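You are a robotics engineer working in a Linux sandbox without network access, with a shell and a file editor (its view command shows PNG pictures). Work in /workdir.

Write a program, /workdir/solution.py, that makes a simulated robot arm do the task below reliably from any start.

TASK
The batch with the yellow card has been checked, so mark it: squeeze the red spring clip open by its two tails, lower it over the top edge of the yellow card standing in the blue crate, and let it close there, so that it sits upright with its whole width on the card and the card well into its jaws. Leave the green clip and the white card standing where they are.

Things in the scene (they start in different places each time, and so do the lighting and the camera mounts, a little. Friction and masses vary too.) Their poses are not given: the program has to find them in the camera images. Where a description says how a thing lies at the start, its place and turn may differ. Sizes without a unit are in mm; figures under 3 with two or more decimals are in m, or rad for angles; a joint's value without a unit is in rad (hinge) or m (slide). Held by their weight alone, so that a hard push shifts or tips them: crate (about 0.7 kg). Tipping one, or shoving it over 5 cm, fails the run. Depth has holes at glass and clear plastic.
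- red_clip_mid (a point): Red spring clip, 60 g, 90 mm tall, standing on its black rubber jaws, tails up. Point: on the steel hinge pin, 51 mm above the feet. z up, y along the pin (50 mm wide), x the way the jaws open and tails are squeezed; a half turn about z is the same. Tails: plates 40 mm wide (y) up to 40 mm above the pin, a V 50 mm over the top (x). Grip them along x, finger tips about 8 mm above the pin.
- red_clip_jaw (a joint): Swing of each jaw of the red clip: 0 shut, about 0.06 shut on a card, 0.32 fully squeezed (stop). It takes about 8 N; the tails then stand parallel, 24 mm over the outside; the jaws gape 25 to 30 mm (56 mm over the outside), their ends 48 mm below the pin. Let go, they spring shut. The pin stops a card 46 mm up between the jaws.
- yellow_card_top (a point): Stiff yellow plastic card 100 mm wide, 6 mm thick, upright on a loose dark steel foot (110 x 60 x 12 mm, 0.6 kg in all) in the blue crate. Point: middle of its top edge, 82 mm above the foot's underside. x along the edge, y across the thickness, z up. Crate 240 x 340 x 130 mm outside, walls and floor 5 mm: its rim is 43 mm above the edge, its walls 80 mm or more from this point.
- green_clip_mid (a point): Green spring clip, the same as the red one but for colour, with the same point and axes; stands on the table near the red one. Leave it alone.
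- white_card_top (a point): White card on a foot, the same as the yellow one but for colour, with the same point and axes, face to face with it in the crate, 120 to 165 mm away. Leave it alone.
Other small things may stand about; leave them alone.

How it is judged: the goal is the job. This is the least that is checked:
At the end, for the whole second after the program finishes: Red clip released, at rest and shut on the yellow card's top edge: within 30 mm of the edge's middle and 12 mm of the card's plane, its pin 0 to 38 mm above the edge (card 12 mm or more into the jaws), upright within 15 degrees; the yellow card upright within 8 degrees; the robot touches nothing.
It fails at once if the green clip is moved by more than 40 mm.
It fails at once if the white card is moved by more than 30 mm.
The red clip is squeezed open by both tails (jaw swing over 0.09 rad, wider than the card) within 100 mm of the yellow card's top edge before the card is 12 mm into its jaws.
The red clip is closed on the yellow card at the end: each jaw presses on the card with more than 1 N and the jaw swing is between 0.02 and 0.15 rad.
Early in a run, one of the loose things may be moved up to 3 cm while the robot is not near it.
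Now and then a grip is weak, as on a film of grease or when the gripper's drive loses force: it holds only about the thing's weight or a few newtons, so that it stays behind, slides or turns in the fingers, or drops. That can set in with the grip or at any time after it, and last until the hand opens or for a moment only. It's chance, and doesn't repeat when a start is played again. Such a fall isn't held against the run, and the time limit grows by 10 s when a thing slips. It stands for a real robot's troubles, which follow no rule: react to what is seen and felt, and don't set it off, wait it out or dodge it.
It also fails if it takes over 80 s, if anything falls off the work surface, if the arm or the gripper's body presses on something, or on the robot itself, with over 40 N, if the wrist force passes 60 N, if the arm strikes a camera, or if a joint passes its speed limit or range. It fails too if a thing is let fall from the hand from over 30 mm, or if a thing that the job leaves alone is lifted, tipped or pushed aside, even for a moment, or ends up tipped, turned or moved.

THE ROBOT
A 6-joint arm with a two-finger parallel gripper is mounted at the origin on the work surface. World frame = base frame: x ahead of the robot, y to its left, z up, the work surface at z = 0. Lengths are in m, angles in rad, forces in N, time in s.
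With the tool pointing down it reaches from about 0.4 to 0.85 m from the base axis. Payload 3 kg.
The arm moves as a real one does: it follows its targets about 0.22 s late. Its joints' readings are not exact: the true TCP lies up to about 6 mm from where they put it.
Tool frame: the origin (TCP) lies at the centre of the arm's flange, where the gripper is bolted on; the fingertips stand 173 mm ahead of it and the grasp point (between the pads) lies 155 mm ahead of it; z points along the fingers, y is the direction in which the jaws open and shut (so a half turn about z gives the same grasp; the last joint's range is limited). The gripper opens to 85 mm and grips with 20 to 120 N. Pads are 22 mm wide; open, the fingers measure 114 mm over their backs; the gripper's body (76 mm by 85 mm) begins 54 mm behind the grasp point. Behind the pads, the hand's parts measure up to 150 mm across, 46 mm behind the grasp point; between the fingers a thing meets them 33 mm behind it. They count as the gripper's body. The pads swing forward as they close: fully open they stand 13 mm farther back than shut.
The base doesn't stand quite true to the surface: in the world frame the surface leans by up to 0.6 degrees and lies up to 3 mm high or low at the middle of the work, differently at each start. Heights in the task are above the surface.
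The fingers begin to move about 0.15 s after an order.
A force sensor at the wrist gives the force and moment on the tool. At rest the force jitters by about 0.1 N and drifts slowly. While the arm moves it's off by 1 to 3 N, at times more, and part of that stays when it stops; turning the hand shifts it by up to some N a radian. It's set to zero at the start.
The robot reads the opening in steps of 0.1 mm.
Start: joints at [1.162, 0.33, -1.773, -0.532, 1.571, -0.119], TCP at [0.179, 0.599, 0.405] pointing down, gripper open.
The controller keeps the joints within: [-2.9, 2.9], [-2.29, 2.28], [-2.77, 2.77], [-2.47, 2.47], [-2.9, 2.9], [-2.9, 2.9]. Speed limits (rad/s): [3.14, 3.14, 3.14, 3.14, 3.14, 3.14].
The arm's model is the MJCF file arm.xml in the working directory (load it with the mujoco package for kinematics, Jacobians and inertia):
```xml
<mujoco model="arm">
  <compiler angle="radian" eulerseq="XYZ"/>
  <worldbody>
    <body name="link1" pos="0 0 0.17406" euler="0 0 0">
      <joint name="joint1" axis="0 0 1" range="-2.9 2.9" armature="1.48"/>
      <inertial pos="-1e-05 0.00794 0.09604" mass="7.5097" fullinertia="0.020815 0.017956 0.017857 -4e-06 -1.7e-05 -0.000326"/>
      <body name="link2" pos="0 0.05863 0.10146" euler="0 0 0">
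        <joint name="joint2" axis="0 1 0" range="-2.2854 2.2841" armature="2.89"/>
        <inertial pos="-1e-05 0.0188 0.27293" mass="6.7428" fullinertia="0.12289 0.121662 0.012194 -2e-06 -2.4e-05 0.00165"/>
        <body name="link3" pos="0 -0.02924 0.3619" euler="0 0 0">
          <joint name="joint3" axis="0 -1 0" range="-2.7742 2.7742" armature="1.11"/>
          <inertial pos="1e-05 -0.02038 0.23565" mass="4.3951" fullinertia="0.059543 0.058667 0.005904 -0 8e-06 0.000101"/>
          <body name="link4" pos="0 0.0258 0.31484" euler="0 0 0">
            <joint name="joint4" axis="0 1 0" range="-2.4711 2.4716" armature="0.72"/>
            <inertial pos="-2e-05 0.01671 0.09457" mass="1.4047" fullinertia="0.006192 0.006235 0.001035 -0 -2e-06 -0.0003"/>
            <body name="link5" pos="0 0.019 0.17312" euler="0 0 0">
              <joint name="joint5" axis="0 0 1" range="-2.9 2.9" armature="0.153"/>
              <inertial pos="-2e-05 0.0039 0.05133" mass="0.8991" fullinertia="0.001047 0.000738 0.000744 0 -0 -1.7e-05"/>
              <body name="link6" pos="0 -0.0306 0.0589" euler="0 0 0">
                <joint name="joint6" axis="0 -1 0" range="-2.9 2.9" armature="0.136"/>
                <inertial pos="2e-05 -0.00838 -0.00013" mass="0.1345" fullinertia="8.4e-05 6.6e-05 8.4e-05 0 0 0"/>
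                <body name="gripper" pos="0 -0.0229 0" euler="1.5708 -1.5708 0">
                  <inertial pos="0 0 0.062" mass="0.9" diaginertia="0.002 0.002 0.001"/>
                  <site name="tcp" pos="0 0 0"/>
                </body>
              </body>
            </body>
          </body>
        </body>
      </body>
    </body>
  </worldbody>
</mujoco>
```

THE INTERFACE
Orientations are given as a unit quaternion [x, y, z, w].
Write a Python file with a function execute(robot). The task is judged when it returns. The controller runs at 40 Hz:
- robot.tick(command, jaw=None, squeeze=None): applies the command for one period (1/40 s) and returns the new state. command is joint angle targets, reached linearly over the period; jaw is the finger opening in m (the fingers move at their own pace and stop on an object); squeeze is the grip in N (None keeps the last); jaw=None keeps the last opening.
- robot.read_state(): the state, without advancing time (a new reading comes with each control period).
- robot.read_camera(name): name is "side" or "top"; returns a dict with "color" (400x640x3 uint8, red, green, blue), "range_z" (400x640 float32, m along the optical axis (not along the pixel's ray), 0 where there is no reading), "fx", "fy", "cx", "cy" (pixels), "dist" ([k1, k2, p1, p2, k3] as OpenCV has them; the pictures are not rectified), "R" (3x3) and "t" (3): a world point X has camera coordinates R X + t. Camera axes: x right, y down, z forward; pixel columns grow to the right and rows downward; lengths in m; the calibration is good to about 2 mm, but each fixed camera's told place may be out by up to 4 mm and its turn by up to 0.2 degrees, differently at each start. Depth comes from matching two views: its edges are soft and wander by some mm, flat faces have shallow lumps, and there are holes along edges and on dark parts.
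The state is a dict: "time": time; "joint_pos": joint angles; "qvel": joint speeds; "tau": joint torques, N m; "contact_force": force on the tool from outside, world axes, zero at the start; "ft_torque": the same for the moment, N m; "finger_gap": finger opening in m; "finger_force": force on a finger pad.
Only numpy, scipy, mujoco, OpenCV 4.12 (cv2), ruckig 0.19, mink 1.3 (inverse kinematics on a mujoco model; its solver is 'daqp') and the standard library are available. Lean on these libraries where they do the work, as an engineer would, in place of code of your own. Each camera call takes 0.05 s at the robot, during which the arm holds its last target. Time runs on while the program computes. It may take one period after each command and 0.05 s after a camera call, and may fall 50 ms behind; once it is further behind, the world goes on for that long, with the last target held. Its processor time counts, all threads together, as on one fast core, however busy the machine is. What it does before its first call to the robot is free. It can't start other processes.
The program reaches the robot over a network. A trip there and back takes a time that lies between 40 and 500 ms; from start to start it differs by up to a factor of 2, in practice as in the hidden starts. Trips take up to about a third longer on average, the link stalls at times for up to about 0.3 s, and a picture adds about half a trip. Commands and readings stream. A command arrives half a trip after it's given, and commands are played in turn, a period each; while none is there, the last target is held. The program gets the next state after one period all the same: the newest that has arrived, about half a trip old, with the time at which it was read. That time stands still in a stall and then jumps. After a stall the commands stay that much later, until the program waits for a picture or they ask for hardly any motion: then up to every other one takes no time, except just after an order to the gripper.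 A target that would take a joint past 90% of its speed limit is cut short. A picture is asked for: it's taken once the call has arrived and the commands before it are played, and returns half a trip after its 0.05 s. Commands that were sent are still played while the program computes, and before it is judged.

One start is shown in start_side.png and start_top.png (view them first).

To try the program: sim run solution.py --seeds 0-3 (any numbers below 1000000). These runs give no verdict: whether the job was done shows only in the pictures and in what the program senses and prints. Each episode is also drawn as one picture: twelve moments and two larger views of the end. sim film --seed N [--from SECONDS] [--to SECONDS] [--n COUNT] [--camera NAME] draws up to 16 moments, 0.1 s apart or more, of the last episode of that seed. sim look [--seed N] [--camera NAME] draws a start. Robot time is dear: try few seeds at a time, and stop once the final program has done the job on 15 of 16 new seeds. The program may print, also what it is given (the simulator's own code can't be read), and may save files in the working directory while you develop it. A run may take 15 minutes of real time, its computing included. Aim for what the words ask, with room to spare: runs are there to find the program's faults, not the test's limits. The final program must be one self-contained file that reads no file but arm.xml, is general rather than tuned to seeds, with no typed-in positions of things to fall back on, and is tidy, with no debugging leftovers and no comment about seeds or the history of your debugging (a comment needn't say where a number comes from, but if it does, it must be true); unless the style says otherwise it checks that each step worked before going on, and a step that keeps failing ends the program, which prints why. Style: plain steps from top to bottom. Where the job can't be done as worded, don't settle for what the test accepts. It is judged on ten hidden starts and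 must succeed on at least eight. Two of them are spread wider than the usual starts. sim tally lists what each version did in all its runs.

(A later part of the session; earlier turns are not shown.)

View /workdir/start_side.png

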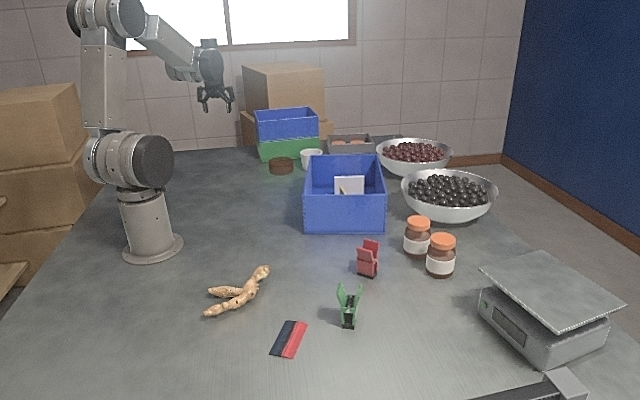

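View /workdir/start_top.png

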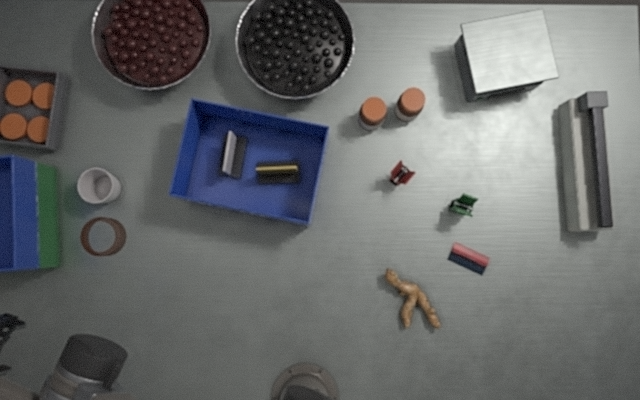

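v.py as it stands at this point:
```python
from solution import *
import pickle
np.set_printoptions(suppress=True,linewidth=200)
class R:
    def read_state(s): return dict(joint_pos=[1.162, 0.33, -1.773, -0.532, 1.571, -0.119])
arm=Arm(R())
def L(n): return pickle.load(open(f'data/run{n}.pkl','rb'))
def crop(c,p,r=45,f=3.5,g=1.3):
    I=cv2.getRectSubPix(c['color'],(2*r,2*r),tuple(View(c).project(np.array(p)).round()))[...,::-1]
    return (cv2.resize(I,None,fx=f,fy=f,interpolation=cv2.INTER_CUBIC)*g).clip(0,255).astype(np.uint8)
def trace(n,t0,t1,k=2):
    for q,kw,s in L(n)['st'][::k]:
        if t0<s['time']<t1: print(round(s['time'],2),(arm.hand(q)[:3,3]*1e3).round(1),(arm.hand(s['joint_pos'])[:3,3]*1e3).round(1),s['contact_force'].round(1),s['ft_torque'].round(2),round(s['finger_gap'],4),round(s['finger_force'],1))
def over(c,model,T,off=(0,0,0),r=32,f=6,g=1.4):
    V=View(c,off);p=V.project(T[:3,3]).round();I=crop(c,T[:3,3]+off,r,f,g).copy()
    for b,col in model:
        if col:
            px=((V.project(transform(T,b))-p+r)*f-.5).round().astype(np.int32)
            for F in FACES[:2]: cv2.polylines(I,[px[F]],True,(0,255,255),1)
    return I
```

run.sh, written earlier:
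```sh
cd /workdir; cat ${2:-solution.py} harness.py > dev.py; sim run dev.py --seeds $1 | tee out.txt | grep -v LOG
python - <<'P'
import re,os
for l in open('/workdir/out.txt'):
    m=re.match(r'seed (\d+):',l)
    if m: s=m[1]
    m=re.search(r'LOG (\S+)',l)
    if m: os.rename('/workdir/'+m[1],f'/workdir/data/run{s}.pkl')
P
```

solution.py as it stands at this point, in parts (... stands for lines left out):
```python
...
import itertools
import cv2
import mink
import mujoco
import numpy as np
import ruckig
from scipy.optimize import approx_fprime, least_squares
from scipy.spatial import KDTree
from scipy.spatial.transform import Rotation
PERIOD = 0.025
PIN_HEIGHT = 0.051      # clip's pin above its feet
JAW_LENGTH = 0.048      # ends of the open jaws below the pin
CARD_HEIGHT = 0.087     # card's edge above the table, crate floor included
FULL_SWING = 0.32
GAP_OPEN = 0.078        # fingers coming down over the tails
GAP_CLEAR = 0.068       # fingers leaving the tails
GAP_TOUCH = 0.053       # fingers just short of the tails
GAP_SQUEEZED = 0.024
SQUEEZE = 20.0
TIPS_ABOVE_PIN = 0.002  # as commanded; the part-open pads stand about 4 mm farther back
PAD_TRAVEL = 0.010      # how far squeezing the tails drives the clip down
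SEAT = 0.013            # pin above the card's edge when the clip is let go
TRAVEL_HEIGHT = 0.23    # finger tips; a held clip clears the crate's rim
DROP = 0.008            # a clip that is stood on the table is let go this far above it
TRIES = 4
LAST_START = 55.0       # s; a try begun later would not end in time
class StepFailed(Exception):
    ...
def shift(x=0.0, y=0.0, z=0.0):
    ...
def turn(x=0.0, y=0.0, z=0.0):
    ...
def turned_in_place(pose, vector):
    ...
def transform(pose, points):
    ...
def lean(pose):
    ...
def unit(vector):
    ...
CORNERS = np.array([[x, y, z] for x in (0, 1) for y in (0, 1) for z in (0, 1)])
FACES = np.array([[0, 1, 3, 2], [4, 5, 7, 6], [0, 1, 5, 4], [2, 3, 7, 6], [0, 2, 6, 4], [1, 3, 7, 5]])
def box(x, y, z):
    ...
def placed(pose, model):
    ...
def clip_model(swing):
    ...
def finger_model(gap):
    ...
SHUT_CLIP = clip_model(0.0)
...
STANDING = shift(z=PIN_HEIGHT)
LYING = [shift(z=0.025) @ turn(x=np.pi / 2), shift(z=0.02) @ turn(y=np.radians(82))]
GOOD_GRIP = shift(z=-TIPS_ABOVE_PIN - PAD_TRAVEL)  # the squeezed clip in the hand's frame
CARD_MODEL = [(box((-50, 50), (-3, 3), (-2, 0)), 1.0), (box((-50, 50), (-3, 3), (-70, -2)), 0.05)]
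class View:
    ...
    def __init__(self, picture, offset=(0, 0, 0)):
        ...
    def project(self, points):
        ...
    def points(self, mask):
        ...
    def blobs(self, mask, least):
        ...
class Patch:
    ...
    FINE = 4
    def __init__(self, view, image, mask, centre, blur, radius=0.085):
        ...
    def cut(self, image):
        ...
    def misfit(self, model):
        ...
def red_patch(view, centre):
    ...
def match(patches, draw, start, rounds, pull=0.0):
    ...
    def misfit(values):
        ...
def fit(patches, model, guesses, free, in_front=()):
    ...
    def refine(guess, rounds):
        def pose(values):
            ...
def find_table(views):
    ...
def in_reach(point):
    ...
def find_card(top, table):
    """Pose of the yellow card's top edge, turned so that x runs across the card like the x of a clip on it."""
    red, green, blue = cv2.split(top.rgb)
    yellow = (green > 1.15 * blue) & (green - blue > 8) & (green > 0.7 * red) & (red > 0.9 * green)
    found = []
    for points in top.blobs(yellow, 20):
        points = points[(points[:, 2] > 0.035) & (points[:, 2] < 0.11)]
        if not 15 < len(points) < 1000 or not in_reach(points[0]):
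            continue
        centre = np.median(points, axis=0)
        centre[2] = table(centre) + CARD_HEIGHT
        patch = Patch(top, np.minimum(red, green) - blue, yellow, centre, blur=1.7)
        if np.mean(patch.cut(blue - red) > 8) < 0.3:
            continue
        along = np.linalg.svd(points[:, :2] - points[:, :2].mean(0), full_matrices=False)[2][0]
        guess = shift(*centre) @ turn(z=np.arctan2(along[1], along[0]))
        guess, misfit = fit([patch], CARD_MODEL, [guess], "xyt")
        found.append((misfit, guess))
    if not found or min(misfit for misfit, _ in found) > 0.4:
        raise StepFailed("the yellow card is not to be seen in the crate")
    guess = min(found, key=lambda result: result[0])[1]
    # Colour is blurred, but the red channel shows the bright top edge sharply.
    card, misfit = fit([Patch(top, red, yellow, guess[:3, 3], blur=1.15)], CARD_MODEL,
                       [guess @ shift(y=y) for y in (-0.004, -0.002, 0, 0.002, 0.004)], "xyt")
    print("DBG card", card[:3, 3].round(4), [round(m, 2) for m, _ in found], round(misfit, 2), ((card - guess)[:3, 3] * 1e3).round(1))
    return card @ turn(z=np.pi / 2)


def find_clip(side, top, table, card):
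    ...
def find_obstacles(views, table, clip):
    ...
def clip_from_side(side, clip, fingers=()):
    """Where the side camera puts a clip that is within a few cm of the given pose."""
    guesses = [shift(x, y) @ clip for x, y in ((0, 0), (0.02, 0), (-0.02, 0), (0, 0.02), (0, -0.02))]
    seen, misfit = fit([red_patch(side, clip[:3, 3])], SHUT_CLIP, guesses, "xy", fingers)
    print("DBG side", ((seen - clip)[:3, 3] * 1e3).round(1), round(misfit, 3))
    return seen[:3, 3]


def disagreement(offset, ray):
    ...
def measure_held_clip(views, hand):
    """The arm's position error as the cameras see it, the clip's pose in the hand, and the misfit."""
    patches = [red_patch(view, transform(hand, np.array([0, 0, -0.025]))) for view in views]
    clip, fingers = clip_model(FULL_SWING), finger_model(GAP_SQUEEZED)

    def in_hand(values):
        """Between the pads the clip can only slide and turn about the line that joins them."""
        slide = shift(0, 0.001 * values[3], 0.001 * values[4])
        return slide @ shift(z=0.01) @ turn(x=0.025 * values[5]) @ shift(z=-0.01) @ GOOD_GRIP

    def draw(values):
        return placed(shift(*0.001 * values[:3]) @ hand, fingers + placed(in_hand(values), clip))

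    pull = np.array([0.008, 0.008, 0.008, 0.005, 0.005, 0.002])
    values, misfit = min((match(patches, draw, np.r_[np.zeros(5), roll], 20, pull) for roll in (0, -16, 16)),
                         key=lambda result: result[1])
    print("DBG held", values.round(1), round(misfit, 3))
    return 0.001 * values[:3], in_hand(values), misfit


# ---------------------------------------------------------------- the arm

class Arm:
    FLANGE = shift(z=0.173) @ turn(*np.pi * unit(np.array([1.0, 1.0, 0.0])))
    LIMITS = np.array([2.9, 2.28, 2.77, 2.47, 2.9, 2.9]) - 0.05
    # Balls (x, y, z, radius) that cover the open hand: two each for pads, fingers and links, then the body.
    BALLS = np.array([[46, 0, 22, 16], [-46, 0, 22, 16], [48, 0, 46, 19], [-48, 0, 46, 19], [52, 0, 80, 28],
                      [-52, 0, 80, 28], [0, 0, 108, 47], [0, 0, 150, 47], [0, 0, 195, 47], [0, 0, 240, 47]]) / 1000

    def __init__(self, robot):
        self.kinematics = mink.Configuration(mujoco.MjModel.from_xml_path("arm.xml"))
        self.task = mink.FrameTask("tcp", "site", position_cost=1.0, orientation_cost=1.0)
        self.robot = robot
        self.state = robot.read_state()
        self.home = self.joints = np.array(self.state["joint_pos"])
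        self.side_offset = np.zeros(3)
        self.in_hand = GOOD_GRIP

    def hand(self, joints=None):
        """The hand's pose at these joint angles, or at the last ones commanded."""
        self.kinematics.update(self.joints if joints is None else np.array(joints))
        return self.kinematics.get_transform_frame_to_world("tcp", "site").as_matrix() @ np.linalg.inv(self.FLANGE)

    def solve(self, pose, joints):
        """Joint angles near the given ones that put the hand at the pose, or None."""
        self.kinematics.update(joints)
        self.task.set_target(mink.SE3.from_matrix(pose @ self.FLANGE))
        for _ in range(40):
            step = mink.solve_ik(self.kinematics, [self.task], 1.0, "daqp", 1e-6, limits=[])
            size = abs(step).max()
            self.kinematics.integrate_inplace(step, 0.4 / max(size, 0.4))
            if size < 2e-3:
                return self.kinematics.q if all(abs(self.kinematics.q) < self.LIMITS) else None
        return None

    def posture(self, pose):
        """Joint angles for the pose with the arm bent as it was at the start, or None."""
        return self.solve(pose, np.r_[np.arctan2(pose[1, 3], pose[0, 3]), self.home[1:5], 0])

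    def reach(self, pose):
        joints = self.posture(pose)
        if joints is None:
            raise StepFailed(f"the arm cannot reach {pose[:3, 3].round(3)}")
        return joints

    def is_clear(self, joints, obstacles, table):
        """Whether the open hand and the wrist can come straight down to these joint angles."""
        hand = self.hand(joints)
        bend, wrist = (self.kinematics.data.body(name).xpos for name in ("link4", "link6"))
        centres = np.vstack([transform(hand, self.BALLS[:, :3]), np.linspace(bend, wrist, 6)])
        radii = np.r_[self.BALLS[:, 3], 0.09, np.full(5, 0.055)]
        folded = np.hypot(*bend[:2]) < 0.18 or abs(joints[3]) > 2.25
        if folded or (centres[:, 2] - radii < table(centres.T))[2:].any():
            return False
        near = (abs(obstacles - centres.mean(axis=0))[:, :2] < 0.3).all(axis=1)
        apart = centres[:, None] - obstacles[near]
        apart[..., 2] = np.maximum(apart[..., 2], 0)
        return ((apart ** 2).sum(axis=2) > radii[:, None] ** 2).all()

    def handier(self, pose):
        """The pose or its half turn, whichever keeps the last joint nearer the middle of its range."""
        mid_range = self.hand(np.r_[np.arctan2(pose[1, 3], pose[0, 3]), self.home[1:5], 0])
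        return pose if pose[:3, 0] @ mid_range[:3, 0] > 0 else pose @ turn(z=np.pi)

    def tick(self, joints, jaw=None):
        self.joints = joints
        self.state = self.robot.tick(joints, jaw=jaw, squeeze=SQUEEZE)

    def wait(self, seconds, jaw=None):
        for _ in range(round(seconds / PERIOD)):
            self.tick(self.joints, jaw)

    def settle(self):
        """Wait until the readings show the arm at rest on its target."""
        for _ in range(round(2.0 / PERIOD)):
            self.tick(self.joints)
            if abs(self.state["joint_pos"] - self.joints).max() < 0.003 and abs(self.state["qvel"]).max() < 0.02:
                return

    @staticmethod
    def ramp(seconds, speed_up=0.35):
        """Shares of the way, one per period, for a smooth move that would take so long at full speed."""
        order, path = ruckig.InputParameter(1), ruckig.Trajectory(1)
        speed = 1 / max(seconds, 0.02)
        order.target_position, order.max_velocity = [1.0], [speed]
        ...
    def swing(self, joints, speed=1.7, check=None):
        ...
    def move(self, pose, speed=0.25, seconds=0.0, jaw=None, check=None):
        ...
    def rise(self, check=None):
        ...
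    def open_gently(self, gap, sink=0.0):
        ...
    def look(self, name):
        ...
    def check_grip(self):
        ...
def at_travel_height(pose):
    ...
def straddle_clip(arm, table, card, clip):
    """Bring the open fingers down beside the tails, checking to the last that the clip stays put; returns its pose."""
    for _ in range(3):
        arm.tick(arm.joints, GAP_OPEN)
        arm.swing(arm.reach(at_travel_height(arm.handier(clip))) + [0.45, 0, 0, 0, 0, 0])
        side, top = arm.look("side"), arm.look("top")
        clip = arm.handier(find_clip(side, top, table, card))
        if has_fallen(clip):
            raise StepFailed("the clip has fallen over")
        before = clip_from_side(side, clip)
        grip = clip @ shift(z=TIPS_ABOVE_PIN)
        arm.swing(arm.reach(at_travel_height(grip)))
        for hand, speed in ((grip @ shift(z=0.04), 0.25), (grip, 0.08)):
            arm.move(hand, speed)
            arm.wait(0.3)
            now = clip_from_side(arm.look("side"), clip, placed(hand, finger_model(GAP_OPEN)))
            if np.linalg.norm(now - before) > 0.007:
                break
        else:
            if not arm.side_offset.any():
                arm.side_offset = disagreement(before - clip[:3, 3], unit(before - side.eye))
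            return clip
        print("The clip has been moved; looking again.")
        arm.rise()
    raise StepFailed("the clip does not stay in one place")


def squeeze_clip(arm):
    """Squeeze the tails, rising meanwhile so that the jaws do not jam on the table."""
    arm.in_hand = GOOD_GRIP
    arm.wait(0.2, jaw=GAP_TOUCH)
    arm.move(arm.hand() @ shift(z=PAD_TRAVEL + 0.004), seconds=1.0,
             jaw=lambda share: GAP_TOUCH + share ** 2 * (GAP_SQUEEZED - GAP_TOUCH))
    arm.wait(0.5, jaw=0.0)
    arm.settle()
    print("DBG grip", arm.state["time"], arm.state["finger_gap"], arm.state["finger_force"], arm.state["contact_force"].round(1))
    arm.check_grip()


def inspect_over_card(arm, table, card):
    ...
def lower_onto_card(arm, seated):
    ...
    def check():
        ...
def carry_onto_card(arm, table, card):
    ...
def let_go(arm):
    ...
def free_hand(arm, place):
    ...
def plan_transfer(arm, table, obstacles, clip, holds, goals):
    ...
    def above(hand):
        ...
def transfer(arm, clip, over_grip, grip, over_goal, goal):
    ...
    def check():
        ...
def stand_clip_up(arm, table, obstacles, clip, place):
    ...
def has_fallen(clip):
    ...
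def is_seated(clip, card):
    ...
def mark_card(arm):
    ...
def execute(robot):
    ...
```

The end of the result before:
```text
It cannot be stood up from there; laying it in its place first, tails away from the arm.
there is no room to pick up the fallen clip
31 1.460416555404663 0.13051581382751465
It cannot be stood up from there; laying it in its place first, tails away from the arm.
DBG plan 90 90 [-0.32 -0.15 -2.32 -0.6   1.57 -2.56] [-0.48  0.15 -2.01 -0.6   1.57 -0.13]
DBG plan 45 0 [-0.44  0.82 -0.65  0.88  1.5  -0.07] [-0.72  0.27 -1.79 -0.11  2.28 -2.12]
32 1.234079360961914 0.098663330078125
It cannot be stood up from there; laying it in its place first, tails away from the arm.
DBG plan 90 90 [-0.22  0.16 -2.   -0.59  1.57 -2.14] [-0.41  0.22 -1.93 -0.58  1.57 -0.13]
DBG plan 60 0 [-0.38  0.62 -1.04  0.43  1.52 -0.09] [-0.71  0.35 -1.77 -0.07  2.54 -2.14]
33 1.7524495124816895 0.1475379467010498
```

```bash
cd /workdir; python - <<'E'
s=open('solution.py').read()
a="""        folded = np.hypot(*bend[:2]) < 0.18 or abs(joints[3]) > 2.25
        if folded or"""
assert a in s
s=s.replace(a,"""        folded, stretched = np.hypot(*bend[:2]) < 0.18 or abs(joints[3]) > 2.25, joints[2] > -0.6
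        if folded or stretched or""")
open('solution.py','w').write(s)
E
F='s/np.float64//g;s/array//g;/DBG side/d;/DBG card/d;/printed/d'
(cat solution.py; printf "$(cat drop.py)\n" 45) > d1.py; bash run.sh 32-33 d1.py| sed "$F"
cat > weak.py <<'E'

_tick = Arm.tick
def _t2(self, joints, jaw=None):
    d = self.__dict__
    if 0.02 < self.state['finger_gap'] < 0.0245 or d.get('n', 0) > 0: d['n'] = d.get('n', 0) + 1
    if d.get('n', 0) >= 90 and not d.get('done'):
        if jaw is not None and jaw > 0.046: d['done'] = True
        else: jaw = 0.043
    _tick(self, joints, jaw)
Arm.tick = _t2
E
cat solution.py weak.py > d1.py; bash run.sh 34 d1.py| sed "$F"
cat > roll.py <<'E'

_low = lower_onto_card
def lower_onto_card(arm, seated):
    if not hasattr(arm, 'bad'):
        arm.bad = 1; seated = seated @ shift(z=-.01) @ turn(x=0.33) @ shift(z=.02)
    _low(arm, seated)
E
cat solution.py roll.py > d1.py; bash run.sh 35 d1.py| sed "$F"
```

```text
seed 32: ran (79.34 s, 4.38 s of it while the program computed)
  peaks (forces smoothed over 0.04 s; joint_speed as a share of its limit): {'wrist_N': 10.81, 'joint_speed': 0.54}
    DBG clip [(([ 0.5373, -0.1924,  0.0549]), 0, (0.005))]
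    DBG end [412.2 -37.  -36.8] 0.0
    DBG clip [(([ 0.5374, -0.1918,  0.0549]), 0, (0.008))]
    The clip has been moved; looking again.
    DBG clip [(([ 0.5614, -0.1843,  0.0551]), 0, (0.009))]
    DBG grip 18.6 0.024182 7.948671877384186 [ 0.1  0.1 -0.6]
    INJECTED 19.95
    Backing off: the tails are not squeezed: the fingers stand 29 mm apart.
    Try 1 failed: the tails are not squeezed: the fingers stand 0 mm apart.
    DBG clip [(([ 0.4206, -0.1621,  0.0284]), 90, (0.035)), (([ 0.4236, -0.1645,  0.0234]), 82, (0.157))]
    DBG end [ 396.7 -156.6  -63.4] 90.0
    The clip has fallen over; standing it up.
    It cannot be stood up from there; laying it in its place first, tails away from the arm.
    DBG plan 90 90 [-0.51 -0.08 -2.26 -0.61  1.57  2.63] [-0.45  0.2  -1.95 -0.58  1.57 -0.13]
    DBG plan 60 0 [-0.42  0.6  -1.07  0.42  1.52 -0.09] [-0.74  0.39 -1.63  0.16  2.49 -2.29]
    DBG clip [(([ 0.5576, -0.1777,  0.0551]), 0, (0.007))]
    DBG grip 61.1 0.024520999999999998 10.777812749147415 [ 0.1  0.2 -0.5]
    DBG held [-0.7  5.8 -3.9  6.2  0.8  0. ] 0.023
    DBG clip [(([0.6259, 0.2125, 0.1098]), 1, (0.027))]
    DBG end [-1.2 -2.4 18. ] 0.6
    The red clip sits on the yellow card.
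seed 33: ran (79.19 s, 4.35 s of it while the program computed)
  peaks (forces smoothed over 0.04 s; joint_speed as a share of its limit): {'wrist_N': 10.65, 'joint_speed': 0.54}
    DBG clip [(([ 0.5742, -0.1647,  0.0491]), 0, (0.005))]
    DBG end [ 392.3 -151.9  -35.8] 0.0
    DBG clip [(([ 0.5753, -0.1476,  0.0491]), 0, (0.007))]
    The clip has been moved; looking again.
    DBG clip [(([ 0.5752, -0.1471,  0.0491]), 0, (0.007))]
    DBG grip 18.75 0.024295 9.924753606319427 [-0.2 -0.  -0.9]
    INJECTED 20.125
    Backing off: the tails are not squeezed: the fingers stand 40 mm apart.
    Try 1 failed: the tails are not squeezed: the fingers stand 0 mm apart.
    DBG clip [(([ 0.5398, -0.0324,  0.0231]), 90, (0.034)), (([ 0.5397, -0.0339,  0.0181]), 82, (0.138))]
    DBG end [ 261.8 -111.   -61.8] 90.0
    The clip has fallen over; standing it up.
    It cannot be stood up from there; laying it in its place first, tails away from the arm.
    DBG plan 90 90 [-0.22  0.15 -2.02 -0.6   1.57 -2.32] [-0.38  0.21 -1.94 -0.58  1.57 -0.13]
    DBG plan 60 0 [-0.35  0.61 -1.06  0.43  1.52 -0.09] [-0.69  0.34 -1.77 -0.06  2.54 -2.15]
    DBG clip [(([ 0.5695, -0.1505,  0.0491]), 0, (0.012))]
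    DBG grip 60.1 0.024634 10.244240909814835 [-0.1 -0.4 -1.2]
    DBG held [-0.6  3.5 -4.1 -1.6 -0.3 -1.6] 0.023
    DBG clip [(([0.4924, 0.2461, 0.1054]), 0, (0.024))]
    DBG end [ 0.8 -2.9 20.4] 0.3
    The red clip sits on the yellow card.
seed 32 drawn, picture: /workdir/pics/film_39_32.png
seed 33 drawn, picture: /workdir/pics/film_39_33.png
2 run
seed 34: ran (68.83 s, 4.15 s of it while the program computed)
  peaks (forces smoothed over 0.04 s; joint_speed as a share of its limit): {'wrist_N': 3.21, 'joint_speed': 0.54}
    DBG clip [(([ 0.4967, -0.2052,  0.0501]), 0, (0.006))]
    DBG end [391.8  71.1 -36.5] 0.0
    DBG clip [(([ 0.497 , -0.2052,  0.0501]), 0, (0.007))]
    The clip has been moved; looking again.
    DBG clip [(([ 0.4787, -0.1959,  0.0502]), 0, (0.008))]
    DBG grip 20.6917 0.02486 10.419934410019778 [ 0.  -0.  -0.8]
    Backing off: the tails are not squeezed: the fingers stand 32 mm apart.
    Try 1 failed: the tails are not squeezed: the fingers stand 43 mm apart.
    DBG clip [(([ 0.478 , -0.1969,  0.0502]), 0, (0.009))]
    DBG end [385.9  51.5 -36.5] 0.0
    DBG clip [(([ 0.4778, -0.1971,  0.0502]), 0, (0.01))]
    DBG grip 48.5333 0.02486 10.657225527611445 [-0.1 -0.1 -0.9]
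    DBG held [-0.9 -0.4 -5.2  2.3 -3.9 -2.1] 0.025
    DBG clip [(([0.4732, 0.1924, 0.105 ]), 3, (0.014))]
    DBG end [ 0.2 -2.  18.3] 2.7
    The red clip sits on the yellow card.
seed 34 drawn, picture: /workdir/pics/film_40_34.png
1 run
seed 35: ran (59.95 s, 4.81 s of it while the program computed)
  peaks (forces smoothed over 0.04 s; joint_speed as a share of its limit): {'wrist_N': 2.63, 'joint_speed': 0.53}
    DBG clip [(([ 0.4892, -0.4611,  0.0503]), 0, (0.005))]
    DBG end [398.2 316.7 -38.5] 0.0
    DBG clip [(([ 0.5089, -0.4664,  0.0502]), 0, (0.006))]
    DBG grip 13.125 0.025199 7.745278626680374 [-0.4  0.2 -0.8]
    DBG held [-1.1  2.4 -4.   4.  -2.5  0.8] 0.044
    DBG clip [(([0.4437, 0.0493, 0.122 ]), 21, (0.012))]
    DBG end [ 1.4 -7.8 33.3] 21.0
    DBG clip [(([0.4438, 0.0493, 0.1218]), 21, (0.012))]
    DBG grip 41.275 0.024182 8.228174149990082 [-0.3  0.2 -1. ]
    DBG held [-3.8  3.7 -5.4  4.6 -3.9 -3.2] 0.036
    DBG clip [(([0.4495, 0.0454, 0.1091]), 4, (0.014))]
    DBG end [ 0.4 -0.5 20.3] 3.7
    The red clip sits on the yellow card.
seed 35 drawn, picture: /workdir/pics/film_41_35.png
1 run
```

```bash
cd /workdir; cp solution.py debug_version.py; cat > t11.py <<'E'
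from v import *
import solution
solution.print=lambda *a:None
for n in list(range(5,20))+[31]:
    P=L(n)['pics'];P=P[:-4] if n<30 else P[:8]; side,top=View(P[0][1]),View(P[1][1]);tb=find_table([side,top]);card=find_card(top,tb)
    s2,t2=View(P[-4][1]),View(P[-3][1]);c=find_clip(s2,t2,tb,card);b=clip_from_side(s2,c)
    print(n,[((clip_from_side(View(P[k][1]),c,placed(arm.hand(P[k][3]),finger_model(GAP_OPEN)))-b)[:2]*1e3).round(1) for k in(-2,-1)])
E
python t11.py; python - <<'E'
import re
s=open('/workdir/solution.py').read()
def rep(a,b):
    global s
    assert a in s,a; s=s.replace(a,b)
s=re.sub(r'^ *print\("DBG.*\n','',s,flags=re.M)
i=s.index("    def settle");j=s.index("    @staticmethod")
s=s[:i]+'''    def wait_until(self, done, limit=2.0):
        for _ in range(round(limit / PERIOD)):
            self.tick(self.joints)
            if done():
                return

    def settle(self):
        """Wait until the readings show the arm at rest on its target."""
        self.wait_until(lambda: abs(self.state["joint_pos"] - self.joints).max() < 0.003
                        and abs(self.state["qvel"]).max() < 0.02)

'''+s[j:]
rep("""    arm.wait(0.5, jaw=0.0)
    arm.settle()
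""","""    arm.wait(0.5, jaw=0.0)
    arm.wait_until(lambda: arm.state["finger_gap"] < GAP_SQUEEZED + 0.002, limit=1.2)
""")
rep("""        found.append((misfit, guess))
    if not found or min(misfit for misfit, _ in found) > 0.4:
""","""        if misfit < 0.4:
            found.append((patch.bright, guess))
    if not found:
""")
rep("guess = min(found, key=lambda result: result[0])[1]","_, guess = max(found, key=lambda result: result[0])  # the yellowest")
rep("card, misfit = fit([Patch(top, red, yellow, guess[:3, 3], blur=1.15)], CARD_MODEL,\n                       [","card, _ = fit([Patch(top, red, yellow, guess[:3, 3], blur=1.15)], CARD_MODEL,\n                  [")
rep("seen, misfit = fit([red_patch(side","seen, _ = fit([red_patch(side")
rep("for hand, speed in ((grip @ shift(z=0.04), 0.25), (grip, 0.08)):","for hand, speed, tolerance in ((grip @ shift(z=0.04), 0.25, 0.007), (grip, 0.08, 0.011)):")
rep("(now - before) > 0.007","(now - before) > tolerance")
open('/workdir/solution.py','w').write(s)
E
cat solution.py; awk 'length>120' solution.py
```

```text
5 [array([1.3, 0.8]), array([1.6, 0.3])]
6 [array([-0.2,  0.2]), array([ 0.5, -0. ])]
7 [array([0.2, 1.2]), array([ 0.8, -0.1])]
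8 [array([-0.6,  0. ]), array([-0.7,  0.7])]
9 [array([-0.4,  0.1]), array([0. , 0.9])]
10 [array([-0.2,  0.1]), array([-0.7, -1.6])]
11 [array([-1.2,  1.8]), array([-1.8,  0.6])]
12 [array([ 0.1, -0. ]), array([0.1, 1.2])]
13 [array([-0. ,  0.2]), array([ 0. , -0.6])]
14 [array([-0.8, -2.6]), array([-0.4, -0.8])]
15 [array([0.1, 0.7]), array([0.2, 0.4])]
16 [array([ 0.3, -0.5]), array([ 0.3, -0.8])]
17 [array([0.4, 0.2]), array([ 0.5, -0.1])]
18 [array([-0.4, -1.6]), array([-0.3, -1.3])]
19 [array([-0.3, -0. ]), array([-0. ,  1.1])]
31 [array([ 8.1, -2.2]), array([-0.1, -0.1])]
"""Put the red spring clip on the top edge of the yellow card.

Poses are 4x4 matrices in the world frame.  The hand's frame is laid out like the clip's:
origin between the shut finger tips, x the way the fingers close, z up towards the wrist.
"""
import itertools

import cv2
import mink
import mujoco
import numpy as np
import ruckig
from scipy.optimize import approx_fprime, least_squares
from scipy.spatial import KDTree
from scipy.spatial.transform import Rotation

PERIOD = 0.025
PIN_HEIGHT = 0.051      # clip's pin above its feet
JAW_LENGTH = 0.048      # ends of the open jaws below the pin
CARD_HEIGHT = 0.087     # card's edge above the table, crate floor included
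FULL_SWING = 0.32
GAP_OPEN = 0.078        # fingers coming down over the tails
GAP_CLEAR = 0.068       # fingers leaving the tails
GAP_TOUCH = 0.053       # fingers just short of the tails
GAP_SQUEEZED = 0.024
SQUEEZE = 20.0
TIPS_ABOVE_PIN = 0.002  # as commanded; the part-open pads stand about 4 mm farther back
PAD_TRAVEL = 0.010      # how far squeezing the tails drives the clip down
SEAT = 0.013            # pin above the card's edge when the clip is let go
TRAVEL_HEIGHT = 0.23    # finger tips; a held clip clears the crate's rim
DROP = 0.008            # a clip that is stood on the table is let go this far above it
TRIES = 4
LAST_START = 55.0       # s; a try begun later would not end in time


class StepFailed(Exception):
    """A step's check did not hold."""


# ---------------------------------------------------------------- geometry

def shift(x=0.0, y=0.0, z=0.0):
    pose = np.eye(4)
    pose[:3, 3] = x, y, z
    return pose


def turn(x=0.0, y=0.0, z=0.0):
    """The pose turned by the rotation vector (x, y, z)."""
    pose = np.eye(4)
    pose[:3, :3] = Rotation.from_rotvec([x, y, z]).as_matrix()
    return pose


def turned_in_place(pose, vector):
    """The pose turned about its own origin by a rotation vector in world axes."""
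    return shift(*pose[:3, 3]) @ turn(*vector) @ shift(*-pose[:3, 3]) @ pose


def transform(pose, points):
    return points @ pose[:3, :3].T + pose[:3, 3]


def lean(pose):
    """Angle between the pose's z axis and the vertical."""
    return np.arccos(np.clip(pose[2, 2], -1, 1))


def unit(vector):
    return vector / np.linalg.norm(vector)


# ---------------------------------------------------------------- box models of the things

CORNERS = np.array([[x, y, z] for x in (0, 1) for y in (0, 1) for z in (0, 1)])
FACES = np.array([[0, 1, 3, 2], [4, 5, 7, 6], [0, 1, 5, 4], [2, 3, 7, 6], [0, 2, 6, 4], [1, 3, 7, 5]])


def box(x, y, z):
    """Corners, in m, of the box between the limits given in mm."""
    return np.array([x, y, z])[np.arange(3), CORNERS] / 1000


def placed(pose, model):
    return [(transform(pose, corners), shade) for corners, shade in model]


# A model is a list of (corners, shade): the least share of the picture's brightest that the box shows, 0 if dark.
def clip_model(swing):
    jaw = [(box((7, 15.5), (-21.5, 21.5), (-39.5, 1.5)), 0.25), (box((0, 13), (-25, 25), (-51, -39.5)), 0),
           (box((0, 7), (18, 21), (-5, 3)), 0.25), (box((0, 7), (-21, -18), (-5, 3)), 0.25)]
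    tail = [(box((7.5, 13.5), (-19, 19), (10, 40.5)), 0.25)]
    half = placed(turn(y=-swing), jaw) + placed(turn(y=FULL_SWING - swing), tail)
    return half + placed(turn(z=np.pi), half) + [(box((-4, 4), (-19, 19), (-4, 4)), 0)]


def finger_model(gap):
    """Pads and their links in the hand's frame; open, they stand farther back."""
    finger = [(box((1, 12), (-11, 11), (0, 37)), 0), (box((-5, 30), (-18, 18), (37, 80)), 0)]
    half = placed(shift(x=gap / 2, z=0.013 * (gap / 0.085) ** 2), finger)
    return half + placed(turn(z=np.pi), half)


SHUT_CLIP = clip_model(0.0)
# How the clip can rest on a level floor: standing, on its side, and on a jaw and a tail.
STANDING = shift(z=PIN_HEIGHT)
LYING = [shift(z=0.025) @ turn(x=np.pi / 2), shift(z=0.02) @ turn(y=np.radians(82))]
GOOD_GRIP = shift(z=-TIPS_ABOVE_PIN - PAD_TRAVEL)  # the squeezed clip in the hand's frame
CARD_MODEL = [(box((-50, 50), (-3, 3), (-2, 0)), 1.0), (box((-50, 50), (-3, 3), (-70, -2)), 0.05)]


# ---------------------------------------------------------------- vision

class View:
    """One picture with its calibration; offset is where this camera sees a thing less where the top one does."""

    def __init__(self, picture, offset=(0, 0, 0)):
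        self.rgb = picture["color"].astype(np.float32)
        self.depth = picture["range_z"]
        self.matrix = np.array([[picture["fx"], 0, picture["cx"]], [0, picture["fy"], picture["cy"]], [0, 0, 1]])
        self.dist = np.asarray(picture["dist"], float)
        self.R = np.asarray(picture["R"], float)
        self.t = picture["t"] + self.R @ offset
        self.eye = -self.R.T @ self.t
        red, green, blue = cv2.split(self.rgb)
        self.redness = red - green - 1.5 * np.maximum(green - blue, 0)  # about zero for orange and brown
        self.is_red = (self.redness > np.maximum(10, 0.15 * red)) & (green - blue < 0.2 * (red - green))

    def project(self, points):
        seen = (points.reshape(-1, 3) @ self.R.T + self.t)
        pixels = cv2.projectPoints(seen, np.zeros(3), np.zeros(3), self.matrix, self.dist)[0]
        return pixels.reshape(*points.shape[:-1], 2)

    def points(self, mask):
        """World points of the masked pixels that have a depth."""
        rows, cols = np.nonzero(mask & (self.depth > 0))
        if not len(rows):
            return np.empty((0, 3))
        rays = cv2.undistortPoints(np.c_[cols, rows].astype(float)[:, None], self.matrix, self.dist)[:, 0]
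        return (np.c_[rays, np.ones(len(rays))] * self.depth[rows, cols, None] - self.t) @ self.R

    def blobs(self, mask, least):
        """The world points of each patch of the mask that has at least so many pixels."""
        joined = cv2.dilate(mask.astype(np.uint8), np.ones((7, 7), np.uint8))
        count, labels = cv2.connectedComponents(joined)
        sizes = np.bincount(labels[mask & (self.depth > 0)], minlength=count)
        return [self.points(mask & (labels == i)) for i in np.flatnonzero(sizes >= least)]


class Patch:
    """A cut-out of a one-channel image, kept only near the mask, to be compared with drawings of box models."""
    FINE = 4

    def __init__(self, view, image, mask, centre, blur, radius=0.085):
        self.view, self.blur = view, blur
        distance = (view.R @ centre + view.t)[2]
        self.size = 2 * int(radius * view.matrix[0, 0] / distance)
        self.corner = np.round(view.project(centre)) - self.size // 2
        values = self.cut(image)
        values = np.maximum(values - max(np.median(values), 0), 0)
        self.values = (values * self.cut(cv2.dilate(mask.astype(np.uint8), np.ones((9, 9), np.uint8)))).ravel()
        depth = self.cut(view.depth)
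        hidden = ((depth > 0) & (depth < distance - 0.07)).astype(np.uint8)
        self.shown = cv2.dilate(cv2.erode(hidden, None), None, iterations=4).ravel() == 0
        self.bright = max(np.percentile(self.values, 99), 10)
        self.cells = np.arange(self.size ** 2).reshape(self.size, -1).repeat(self.FINE, 0).repeat(self.FINE, 1)

    def cut(self, image):
        return cv2.getRectSubPix(image, (self.size, self.size), tuple(self.corner + (self.size - 1) / 2))

    def misfit(self, model):
        """Drawing less picture, each face given the shade that suits it; the squares sum to about 1 for no match."""
        boxes = np.array([corners for corners, _ in model])
        pixels = np.round(((self.view.project(boxes) - self.corner + 0.5) * self.FINE - 0.5) * 16).astype(np.int32)
        middles, faces = boxes.mean(1), boxes[:, FACES].mean(2)
        facing = ((faces - middles[:, None]) * (self.view.eye - faces)).sum(2) > 0
        labels, least = np.zeros(self.cells.shape, np.uint8), [0]
        for i in np.argsort(-np.linalg.norm(middles - self.view.eye, axis=1)):
            shade = model[i][1]
            for face in FACES[facing[i]]:
                cv2.fillConvexPoly(labels, pixels[i, face], len(least) if shade else 0, shift=4)
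                if shade:
                    least.append(shade * self.bright)
        count = len(least)
        cover = np.bincount((self.cells * count + labels).ravel(), minlength=self.size ** 2 * count) / self.FINE ** 2
        cover = cv2.GaussianBlur(cover.reshape(self.size, self.size, count), (9, 9), self.blur).reshape(-1, count)
        cover, values = cover[self.shown], self.values[self.shown]
        shades = np.linalg.solve(cover.T @ cover + np.eye(count), cover.T @ values + self.bright)
        return (cover @ np.maximum(shades, least) - values) / (max(self.values.std(), 0.1) * self.size)


def red_patch(view, centre):
    """Redness around a point, leaving out red things that are far behind it or flat on the table."""
    near = (view.redness > 10) & (view.depth > 0)
    points = view.points(near)
    near[near] = (np.linalg.norm(points - centre, axis=1) < 0.09) & (points[:, 2] > 0.02)
    return Patch(view, view.redness, near, centre, blur=1.7)


def match(patches, draw, start, rounds, pull=0.0):
    """The values for which draw(values) looks most like the patches, and the share of them left unexplained.

    One unit of a value should move the drawing by about a millimetre; pull draws the values towards zero.
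    """
    def misfit(values):
        model = draw(values)
        return np.concatenate([patch.misfit(model) for patch in patches] + [pull * values])

    result = least_squares(misfit, start, lambda values: approx_fprime(values, misfit, 0.7),
                           method="lm", max_nfev=rounds, ftol=1e-3, x_scale=1.0)
    return result.x, 2 * result.cost / len(patches)


def fit(patches, model, guesses, free, in_front=()):
    """The pose near one of the guesses at which the model best matches the patches, and its misfit.

    free names what may change: x, y, z along the world's axes, and r, p, t about the model's x, y, z.
    """
    index = ["xyzrpt".index(letter) for letter in free]

    def refine(guess, rounds):
        def pose(values):
            change = np.zeros(6)
            change[index] = values
            return shift(*0.001 * change[:3]) @ guess @ turn(*0.03 * change[3:])

        values, misfit = match(patches, lambda v: placed(pose(v), model) + list(in_front), np.zeros(len(free)), rounds)
        return pose(values), misfit

    best, _ = min((refine(guess, 7) for guess in guesses), key=lambda result: result[1])
    return refine(best, 15)


def find_table(views):
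    """The table's height as a function of (x, y), from the depth within the arm's reach."""
    planes = []
    for view in views:
        grid = np.zeros(view.depth.shape, bool)
        grid[::4, ::4] = True
        points = view.points(grid)
        reach = np.hypot(points[:, 0], points[:, 1])
        points = points[(abs(points[:, 2]) < 0.025) & (points[:, 0] > 0.2) & (reach < 0.85)]
        terms = np.c_[points[:, :2], np.ones(len(points))]
        keep = np.ones(len(points), bool)
        for limit in (0.01, 0.005, 0.004):
            plane = np.linalg.lstsq(terms[keep], points[keep, 2], rcond=None)[0]
            keep = abs(terms @ plane - points[:, 2]) < limit
        # Depth has an offset of its own, larger than the table's: trust only half of what is measured.
        plane[2] -= 0.5 * (terms[keep] @ plane).mean()
        planes.append(plane)
    plane = np.mean(planes, axis=0)
    return lambda point: plane[0] * point[0] + plane[1] * point[1] + plane[2]


def in_reach(point):
    return 0.3 < np.hypot(point[0], point[1]) < 0.9


def find_card(top, table):
    """Pose of the yellow card's top edge, turned so that x runs across the card like the x of a clip on it."""
    red, green, blue = cv2.split(top.rgb)
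    yellow = (green > 1.15 * blue) & (green - blue > 8) & (green > 0.7 * red) & (red > 0.9 * green)
    found = []
    for points in top.blobs(yellow, 20):
        points = points[(points[:, 2] > 0.035) & (points[:, 2] < 0.11)]
        if not 15 < len(points) < 1000 or not in_reach(points[0]):
            continue
        centre = np.median(points, axis=0)
        centre[2] = table(centre) + CARD_HEIGHT
        patch = Patch(top, np.minimum(red, green) - blue, yellow, centre, blur=1.7)
        if np.mean(patch.cut(blue - red) > 8) < 0.3:
            continue
        along = np.linalg.svd(points[:, :2] - points[:, :2].mean(0), full_matrices=False)[2][0]
        guess = shift(*centre) @ turn(z=np.arctan2(along[1], along[0]))
        guess, misfit = fit([patch], CARD_MODEL, [guess], "xyt")
        if misfit < 0.4:
            found.append((patch.bright, guess))
    if not found:
        raise StepFailed("the yellow card is not to be seen in the crate")
    _, guess = max(found, key=lambda result: result[0])  # the yellowest
    # Colour is blurred, but the red channel shows the bright top edge sharply.
    card, _ = fit([Patch(top, red, yellow, guess[:3, 3], blur=1.15)], CARD_MODEL,
                  [guess @ shift(y=y) for y in (-0.004, -0.002, 0, 0.002, 0.004)], "xyt")
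    return card @ turn(z=np.pi / 2)


def find_clip(side, top, table, card):
    """Pose of the red clip, wherever it is: standing, fallen over, or on the yellow card."""
    found = []
    for points in top.blobs(top.is_red, 50):
        centre = points.mean(axis=0)
        height = np.percentile(points[:, 2], 90) - table(centre)
        if len(points) > 1200 or not in_reach(centre) or height < 0.025:
            continue
        patch = red_patch(top, centre)
        if height > 0.105:
            if np.linalg.norm((centre - card[:3, 3])[:2]) < 0.07:
                along = (centre - card[:3, 3]) @ card[:3, 1]
                guesses = [card @ shift(y=along, z=z) for z in (0.015, 0.035)]
                found.append(fit([patch, red_patch(side, centre)], clip_model(0.06), guesses, "xyzr"))
            continue
        if height > 0.06:
            floor, rests, yaws = 0.0, [STANDING], np.arange(4) * np.pi / 4
        else:
            floor, rests, yaws = max(height - 0.045, 0), LYING, np.arange(8) * np.pi / 4
        guesses = [shift(*centre[:2], table(centre) + floor) @ turn(z=yaw) for yaw in yaws]
        for rest in rests:
            pose, misfit = fit([patch], placed(rest, SHUT_CLIP), guesses, "xyt")
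< truncated lines 325-428 >
...self.BALLS[:, 3], 0.09, np.full(5, 0.055)]
        folded, stretched = np.hypot(*bend[:2]) < 0.18 or abs(joints[3]) > 2.25, joints[2] > -0.6
        if folded or stretched or (centres[:, 2] - radii < table(centres.T))[2:].any():
            return False
        near = (abs(obstacles - centres.mean(axis=0))[:, :2] < 0.3).all(axis=1)
        apart = centres[:, None] - obstacles[near]
        apart[..., 2] = np.maximum(apart[..., 2], 0)
        return ((apart ** 2).sum(axis=2) > radii[:, None] ** 2).all()

    def handier(self, pose):
        """The pose or its half turn, whichever keeps the last joint nearer the middle of its range."""
        mid_range = self.hand(np.r_[np.arctan2(pose[1, 3], pose[0, 3]), self.home[1:5], 0])
        return pose if pose[:3, 0] @ mid_range[:3, 0] > 0 else pose @ turn(z=np.pi)

    def tick(self, joints, jaw=None):
        self.joints = joints
        self.state = self.robot.tick(joints, jaw=jaw, squeeze=SQUEEZE)

    def wait(self, seconds, jaw=None):
        for _ in range(round(seconds / PERIOD)):
            self.tick(self.joints, jaw)

    def wait_until(self, done, limit=2.0):
        for _ in range(round(limit / PERIOD)):
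            self.tick(self.joints)
            if done():
                return

    def settle(self):
        """Wait until the readings show the arm at rest on its target."""
        self.wait_until(lambda: abs(self.state["joint_pos"] - self.joints).max() < 0.003
                        and abs(self.state["qvel"]).max() < 0.02)

    @staticmethod
    def ramp(seconds, speed_up=0.35):
        """Shares of the way, one per period, for a smooth move that would take so long at full speed."""
        order, path = ruckig.InputParameter(1), ruckig.Trajectory(1)
        speed = 1 / max(seconds, 0.02)
        order.target_position, order.max_velocity = [1.0], [speed]
        order.max_acceleration, order.max_jerk = [speed / speed_up], [8 * speed / speed_up]
        ruckig.Ruckig(1).calculate(order, path)
        return [path.at_time(min(time, path.duration))[0][0]
                for time in np.arange(PERIOD, path.duration + PERIOD, PERIOD)]

    def swing(self, joints, speed=1.7, check=None):
        """Move in joint space; check() runs after each period and may raise."""
        start = self.joints
        for share in self.ramp(abs(joints - start).max() / speed, 0.45):
            self.tick(start + share * (joints - start))
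            if check:
                check()

    def move(self, pose, speed=0.25, seconds=0.0, jaw=None, check=None):
        """Move in a straight line; jaw(share of the way) gives the opening meanwhile."""
        start = self.hand()
        offset = (pose - start)[:3, 3]
        rotation = Rotation.from_matrix(pose[:3, :3] @ start[:3, :3].T).as_rotvec()
        for share in self.ramp(max(np.linalg.norm(offset) / speed, np.linalg.norm(rotation) / 1.1, seconds)):
            joints = self.solve(shift(*share * offset) @ turned_in_place(start, share * rotation), self.joints)
            if joints is None:
                raise StepFailed(f"the arm cannot reach {pose[:3, 3].round(3)}")
            self.tick(joints, jaw(share) if jaw else None)
            if check:
                check()

    def rise(self, check=None):
        self.move(at_travel_height(self.hand()), check=check)

    def open_gently(self, gap, sink=0.0):
        """Let the tails spread slowly, then open to the gap."""
        start = self.state["finger_gap"]
        self.move(shift(z=-sink) @ self.hand(), seconds=0.8,
                  jaw=lambda share: start + share * (max(GAP_TOUCH, start) - start))
        self.wait(0.6, jaw=gap)

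    def look(self, name):
        view = View(self.robot.read_camera(name), self.side_offset if name == "side" else np.zeros(3))
        self.state = self.robot.read_state()
        return view

    def check_grip(self):
        gap = self.state["finger_gap"]
        if abs(gap - GAP_SQUEEZED) > 0.005:
            raise StepFailed(f"the tails are not squeezed: the fingers stand {gap * 1000:.0f} mm apart")


def at_travel_height(pose):
    return shift(z=TRAVEL_HEIGHT - pose[2, 3]) @ pose


# ---------------------------------------------------------------- the steps

def straddle_clip(arm, table, card, clip):
    """Bring the open fingers down beside the tails, checking to the last that the clip stays put; returns its pose."""
    for _ in range(3):
        arm.tick(arm.joints, GAP_OPEN)
        arm.swing(arm.reach(at_travel_height(arm.handier(clip))) + [0.45, 0, 0, 0, 0, 0])
        side, top = arm.look("side"), arm.look("top")
        clip = arm.handier(find_clip(side, top, table, card))
        if has_fallen(clip):
            raise StepFailed("the clip has fallen over")
        before = clip_from_side(side, clip)
        grip = clip @ shift(z=TIPS_ABOVE_PIN)
        arm.swing(arm.reach(at_travel_height(grip)))
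        for hand, speed, tolerance in ((grip @ shift(z=0.04), 0.25, 0.007), (grip, 0.08, 0.011)):
            arm.move(hand, speed)
            arm.wait(0.3)
            now = clip_from_side(arm.look("side"), clip, placed(hand, finger_model(GAP_OPEN)))
            if np.linalg.norm(now - before) > tolerance:
                break
        else:
            if not arm.side_offset.any():
                arm.side_offset = disagreement(before - clip[:3, 3], unit(before - side.eye))
            return clip
        print("The clip has been moved; looking again.")
        arm.rise()
    raise StepFailed("the clip does not stay in one place")


def squeeze_clip(arm):
    """Squeeze the tails, rising meanwhile so that the jaws do not jam on the table."""
    arm.in_hand = GOOD_GRIP
    arm.wait(0.2, jaw=GAP_TOUCH)
    arm.move(arm.hand() @ shift(z=PAD_TRAVEL + 0.004), seconds=1.0,
             jaw=lambda share: GAP_TOUCH + share ** 2 * (GAP_SQUEEZED - GAP_TOUCH))
    arm.wait(0.5, jaw=0.0)
    arm.wait_until(lambda: arm.state["finger_gap"] < GAP_SQUEEZED + 0.002, limit=1.2)
    arm.check_grip()


def inspect_over_card(arm, table, card):
    """Tilt the held clip into view of both cameras beside the card; returns the hand pose that seats it, and the card."""
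    outward = unit(card[:3, 3] * [1, 1, 0])
    leftward = np.cross([0, 0, 1], outward)
    face_on = arm.handier(shift(*card[:3, 3] + 0.1 * leftward) @ turn(z=np.arctan2(leftward[1], leftward[0])))
    shown = turned_in_place(at_travel_height(face_on), -0.5 * outward)
    arm.rise(arm.check_grip)
    arm.swing(arm.reach(shown), speed=1.0, check=arm.check_grip)
    arm.wait(0.3)
    top, side = arm.look("top"), arm.look("side")
    arm.check_grip()
    error, in_hand, misfit = measure_held_clip([top, side], shown)
    if misfit > 0.35:
        raise StepFailed("the clip is not seen in the hand")
    arm.in_hand = in_hand
    if lean(in_hand) > np.radians(25) or np.linalg.norm((in_hand - GOOD_GRIP)[:3, 3]) > 0.022:
        raise StepFailed("the clip has slid or turned too far in the fingers")
    card = arm.handier(find_card(top, table))
    return shift(*-error) @ card @ shift(z=SEAT) @ np.linalg.inv(in_hand), card


def lower_onto_card(arm, seated):
    """Lower the open jaws over the card, feeling for a miss."""
    arm.move(shift(z=0.11) @ seated, check=arm.check_grip)
    arm.move(shift(z=JAW_LENGTH - SEAT + 0.008) @ seated, speed=0.12, check=arm.check_grip)
    arm.settle()
    resting = arm.state["contact_force"][2]

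    def check():
        arm.check_grip()
        if arm.state["contact_force"][2] - resting > 4:
            raise StepFailed("the clip met something on its way down")

    try:
        arm.move(seated, speed=0.02, check=check)
        arm.settle()
    except StepFailed as why:
        left = arm.hand(arm.state["joint_pos"])[2, 3] - seated[2, 3]
        if left > 0.018:
            raise
        print(f"Stopping {left * 1000:.0f} mm early, with the card already in the jaws: {why}.")
        arm.move(shift(z=left + 0.002) @ seated)


def carry_onto_card(arm, table, card):
    """Measure and lower the held clip, a second time if that fails with the grip still sound; returns the card."""
    for last in (False, True):
        try:
            seated, card = inspect_over_card(arm, table, card)
            lower_onto_card(arm, seated)
            return card
        except StepFailed as why:
            if last:
                raise
            print(f"Backing off: {why}.")
            arm.rise()
            arm.wait(0.5)
            arm.check_grip()


def let_go(arm):
    """Let the jaws close on the card, sinking as the pads draw back, and take the hand away."""
    arm.open_gently(GAP_CLEAR, sink=0.004)
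    arm.rise()


def free_hand(arm, place):
    """After a failed step: stand the clip back in its place if it is still held, and leave the hand open and high."""
    arm.rise()
    arm.settle()
    if place is not None and 0.015 < arm.state["finger_gap"] < GAP_TOUCH:
        hand = shift(z=DROP) @ place @ np.linalg.inv(arm.in_hand)
        arm.swing(arm.reach(at_travel_height(hand)), speed=1.0)
        arm.move(shift(z=0.03) @ hand)
        arm.move(hand, speed=0.04)
        arm.settle()
        arm.open_gently(GAP_CLEAR)
        arm.rise()
    arm.tick(arm.joints, GAP_OPEN)


def plan_transfer(arm, table, obstacles, clip, holds, goals):
    """A way to grip the clip with one of the holds and set it down in one of the goals without touching anything.

    Returns joint angles above the grip, the grip, joint angles above the goal, and the goal; or None.
    """
    def above(hand):
        low = arm.posture(hand)
        if low is None or not arm.is_clear(low, obstacles, table):
            return None
        return arm.solve(at_travel_height(hand), low)

    for hold, half_turn in itertools.product(holds, (0, np.pi)):
        hold = hold @ turn(z=half_turn)
        over_grip = above(clip @ hold)
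        if over_grip is None:
            continue
        options = [(above(goal @ hold), goal) for goal in goals]
        options = [option for option in options if option[0] is not None]
        for over_goal, goal in sorted(options, key=lambda option: abs(option[0] - over_grip).max()):
            if all(arm.hand(joints)[2, 3] > TRAVEL_HEIGHT - 0.025 and arm.is_clear(joints, obstacles, table)
                   for joints in np.linspace(over_grip, over_goal, 8)):
                return over_grip, clip @ hold, over_goal, goal
    return None


def transfer(arm, clip, over_grip, grip, over_goal, goal):
    """Pick up the lying clip and let it go just above the goal."""
    def check():
        if arm.state["finger_gap"] < 0.015:
            raise StepFailed("the fallen clip is not in the fingers")

    arm.tick(arm.joints, GAP_OPEN)
    arm.swing(over_grip)
    arm.move(grip)
    arm.wait(0.5)
    arm.wait(0.1, jaw=0.056)
    arm.move(shift(z=0.004) @ grip, seconds=0.5, jaw=lambda share: 0.056 * (1 - share ** 2))
    arm.in_hand = np.linalg.inv(grip) @ clip
    arm.rise(check)
    arm.swing(over_goal, check=check)
    arm.move(shift(z=DROP) @ goal @ np.linalg.inv(arm.in_hand), check=check)
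    arm.wait(0.2)
    arm.open_gently(GAP_OPEN)
    arm.rise()


def stand_clip_up(arm, table, obstacles, clip, place):
    """Grip the fallen clip with the hand leaning one way, and stand it in its place leaning the other way."""
    quarter = max(range(4), key=lambda k: (clip @ turn(z=k * np.pi / 2))[2, 1])
    clip = clip @ turn(z=quarter * np.pi / 2)  # y points up, x across the clip, z to the tails
    on_face = quarter % 2

    # On its side the clip is pinched by its flat faces, on its face by the edges of its upper half.
    by_tails = [(shift(0, -0.005, 0.006) if on_face else shift(0, -0.01, 0.028 - 0.018 * np.cos(slant)))
                @ turn(x=-slant) for slant in np.radians([45, 60, 75, 90])]
    by_jaws = [shift(0, -0.007, -0.018) @ turn(x=-slant) for slant in np.radians([90, 110, 130])]
    upright = [place @ turn(z=yaw) for yaw in np.arange(12) * np.pi / 6]

    plan = plan_transfer(arm, table, obstacles, clip, by_tails[:3], upright)
    if plan is None:
        print("It cannot be stood up from there; laying it in its place first, tails away from the arm.")
        outward = np.arctan2(place[1, 3], place[0, 3]) - np.arctan2(clip[1, 2], clip[0, 2])
        laid = shift(*place[:2, 3], table(place[:3, 3]) + LYING[on_face][2, 3]) @ turn(z=outward)
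        for yaw in (0, 0.7, -0.7, 1.4, -1.4):
            lying = laid @ turn(z=yaw) @ shift(*-clip[:3, 3]) @ clip
            first = plan_transfer(arm, table, obstacles, clip, by_jaws + by_tails[::-1], [lying])
            plan = first and plan_transfer(arm, table, obstacles, lying, by_tails[:2], upright)
            if plan:
                break
        else:
            raise StepFailed("there is no room to pick up the fallen clip")
        transfer(arm, clip, *first)
        clip = lying
    transfer(arm, clip, *plan)


def has_fallen(clip):
    return lean(clip) > np.radians(45)


def is_seated(clip, card):
    """Whether the clip sits upright on the card, with its whole width on it and the card well into its jaws."""
    across, along, above = transform(np.linalg.inv(card), clip[:3, 3])
    return abs(across) < 0.009 and abs(along) < 0.022 and 0 < above < 0.032 and lean(clip) < np.radians(11)


def mark_card(arm):
    side, top = arm.look("side"), arm.look("top")
    table = find_table([side, top])
    card = None
    place = None  # where the clip stood on the table

    for tries in range(TRIES + 1):
        try:
            # Find the things; after a try, this is also the check that the job is done.
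            if card is None:
                card = find_card(top, table)
            clip = find_clip(side, top, table, card)
            if is_seated(clip, card):
                return
            if tries == TRIES or arm.state["time"] > LAST_START:
                break
            if place is None:
                place = shift(*clip[:2, 3], table(clip[:3, 3])) @ STANDING

            if has_fallen(clip):
                print("The clip has fallen over; standing it up.")
                stand_clip_up(arm, table, find_obstacles([side, top], table, clip), clip, place)
                clip = place

            clip = straddle_clip(arm, table, card, clip)
            if tries == 0:
                place = clip
            squeeze_clip(arm)
            card = carry_onto_card(arm, table, card)
            let_go(arm)
        except StepFailed as why:
            print(f"Try {tries + 1} failed: {why}.")
            free_hand(arm, place)

        arm.swing(arm.home)
        side, top = arm.look("side"), arm.look("top")
    raise StepFailed("the clip is not seen seated on the card, and no tries or too little time are left")


def execute(robot):
    try:
        mark_card(Arm(robot))
        print("The red clip sits on the yellow card.")
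    except StepFailed as why:
        print(f"Giving up: {why}.")
    """Tilt the held clip into view of both cameras beside the card; returns the hand pose that seats it, and the card."""
```

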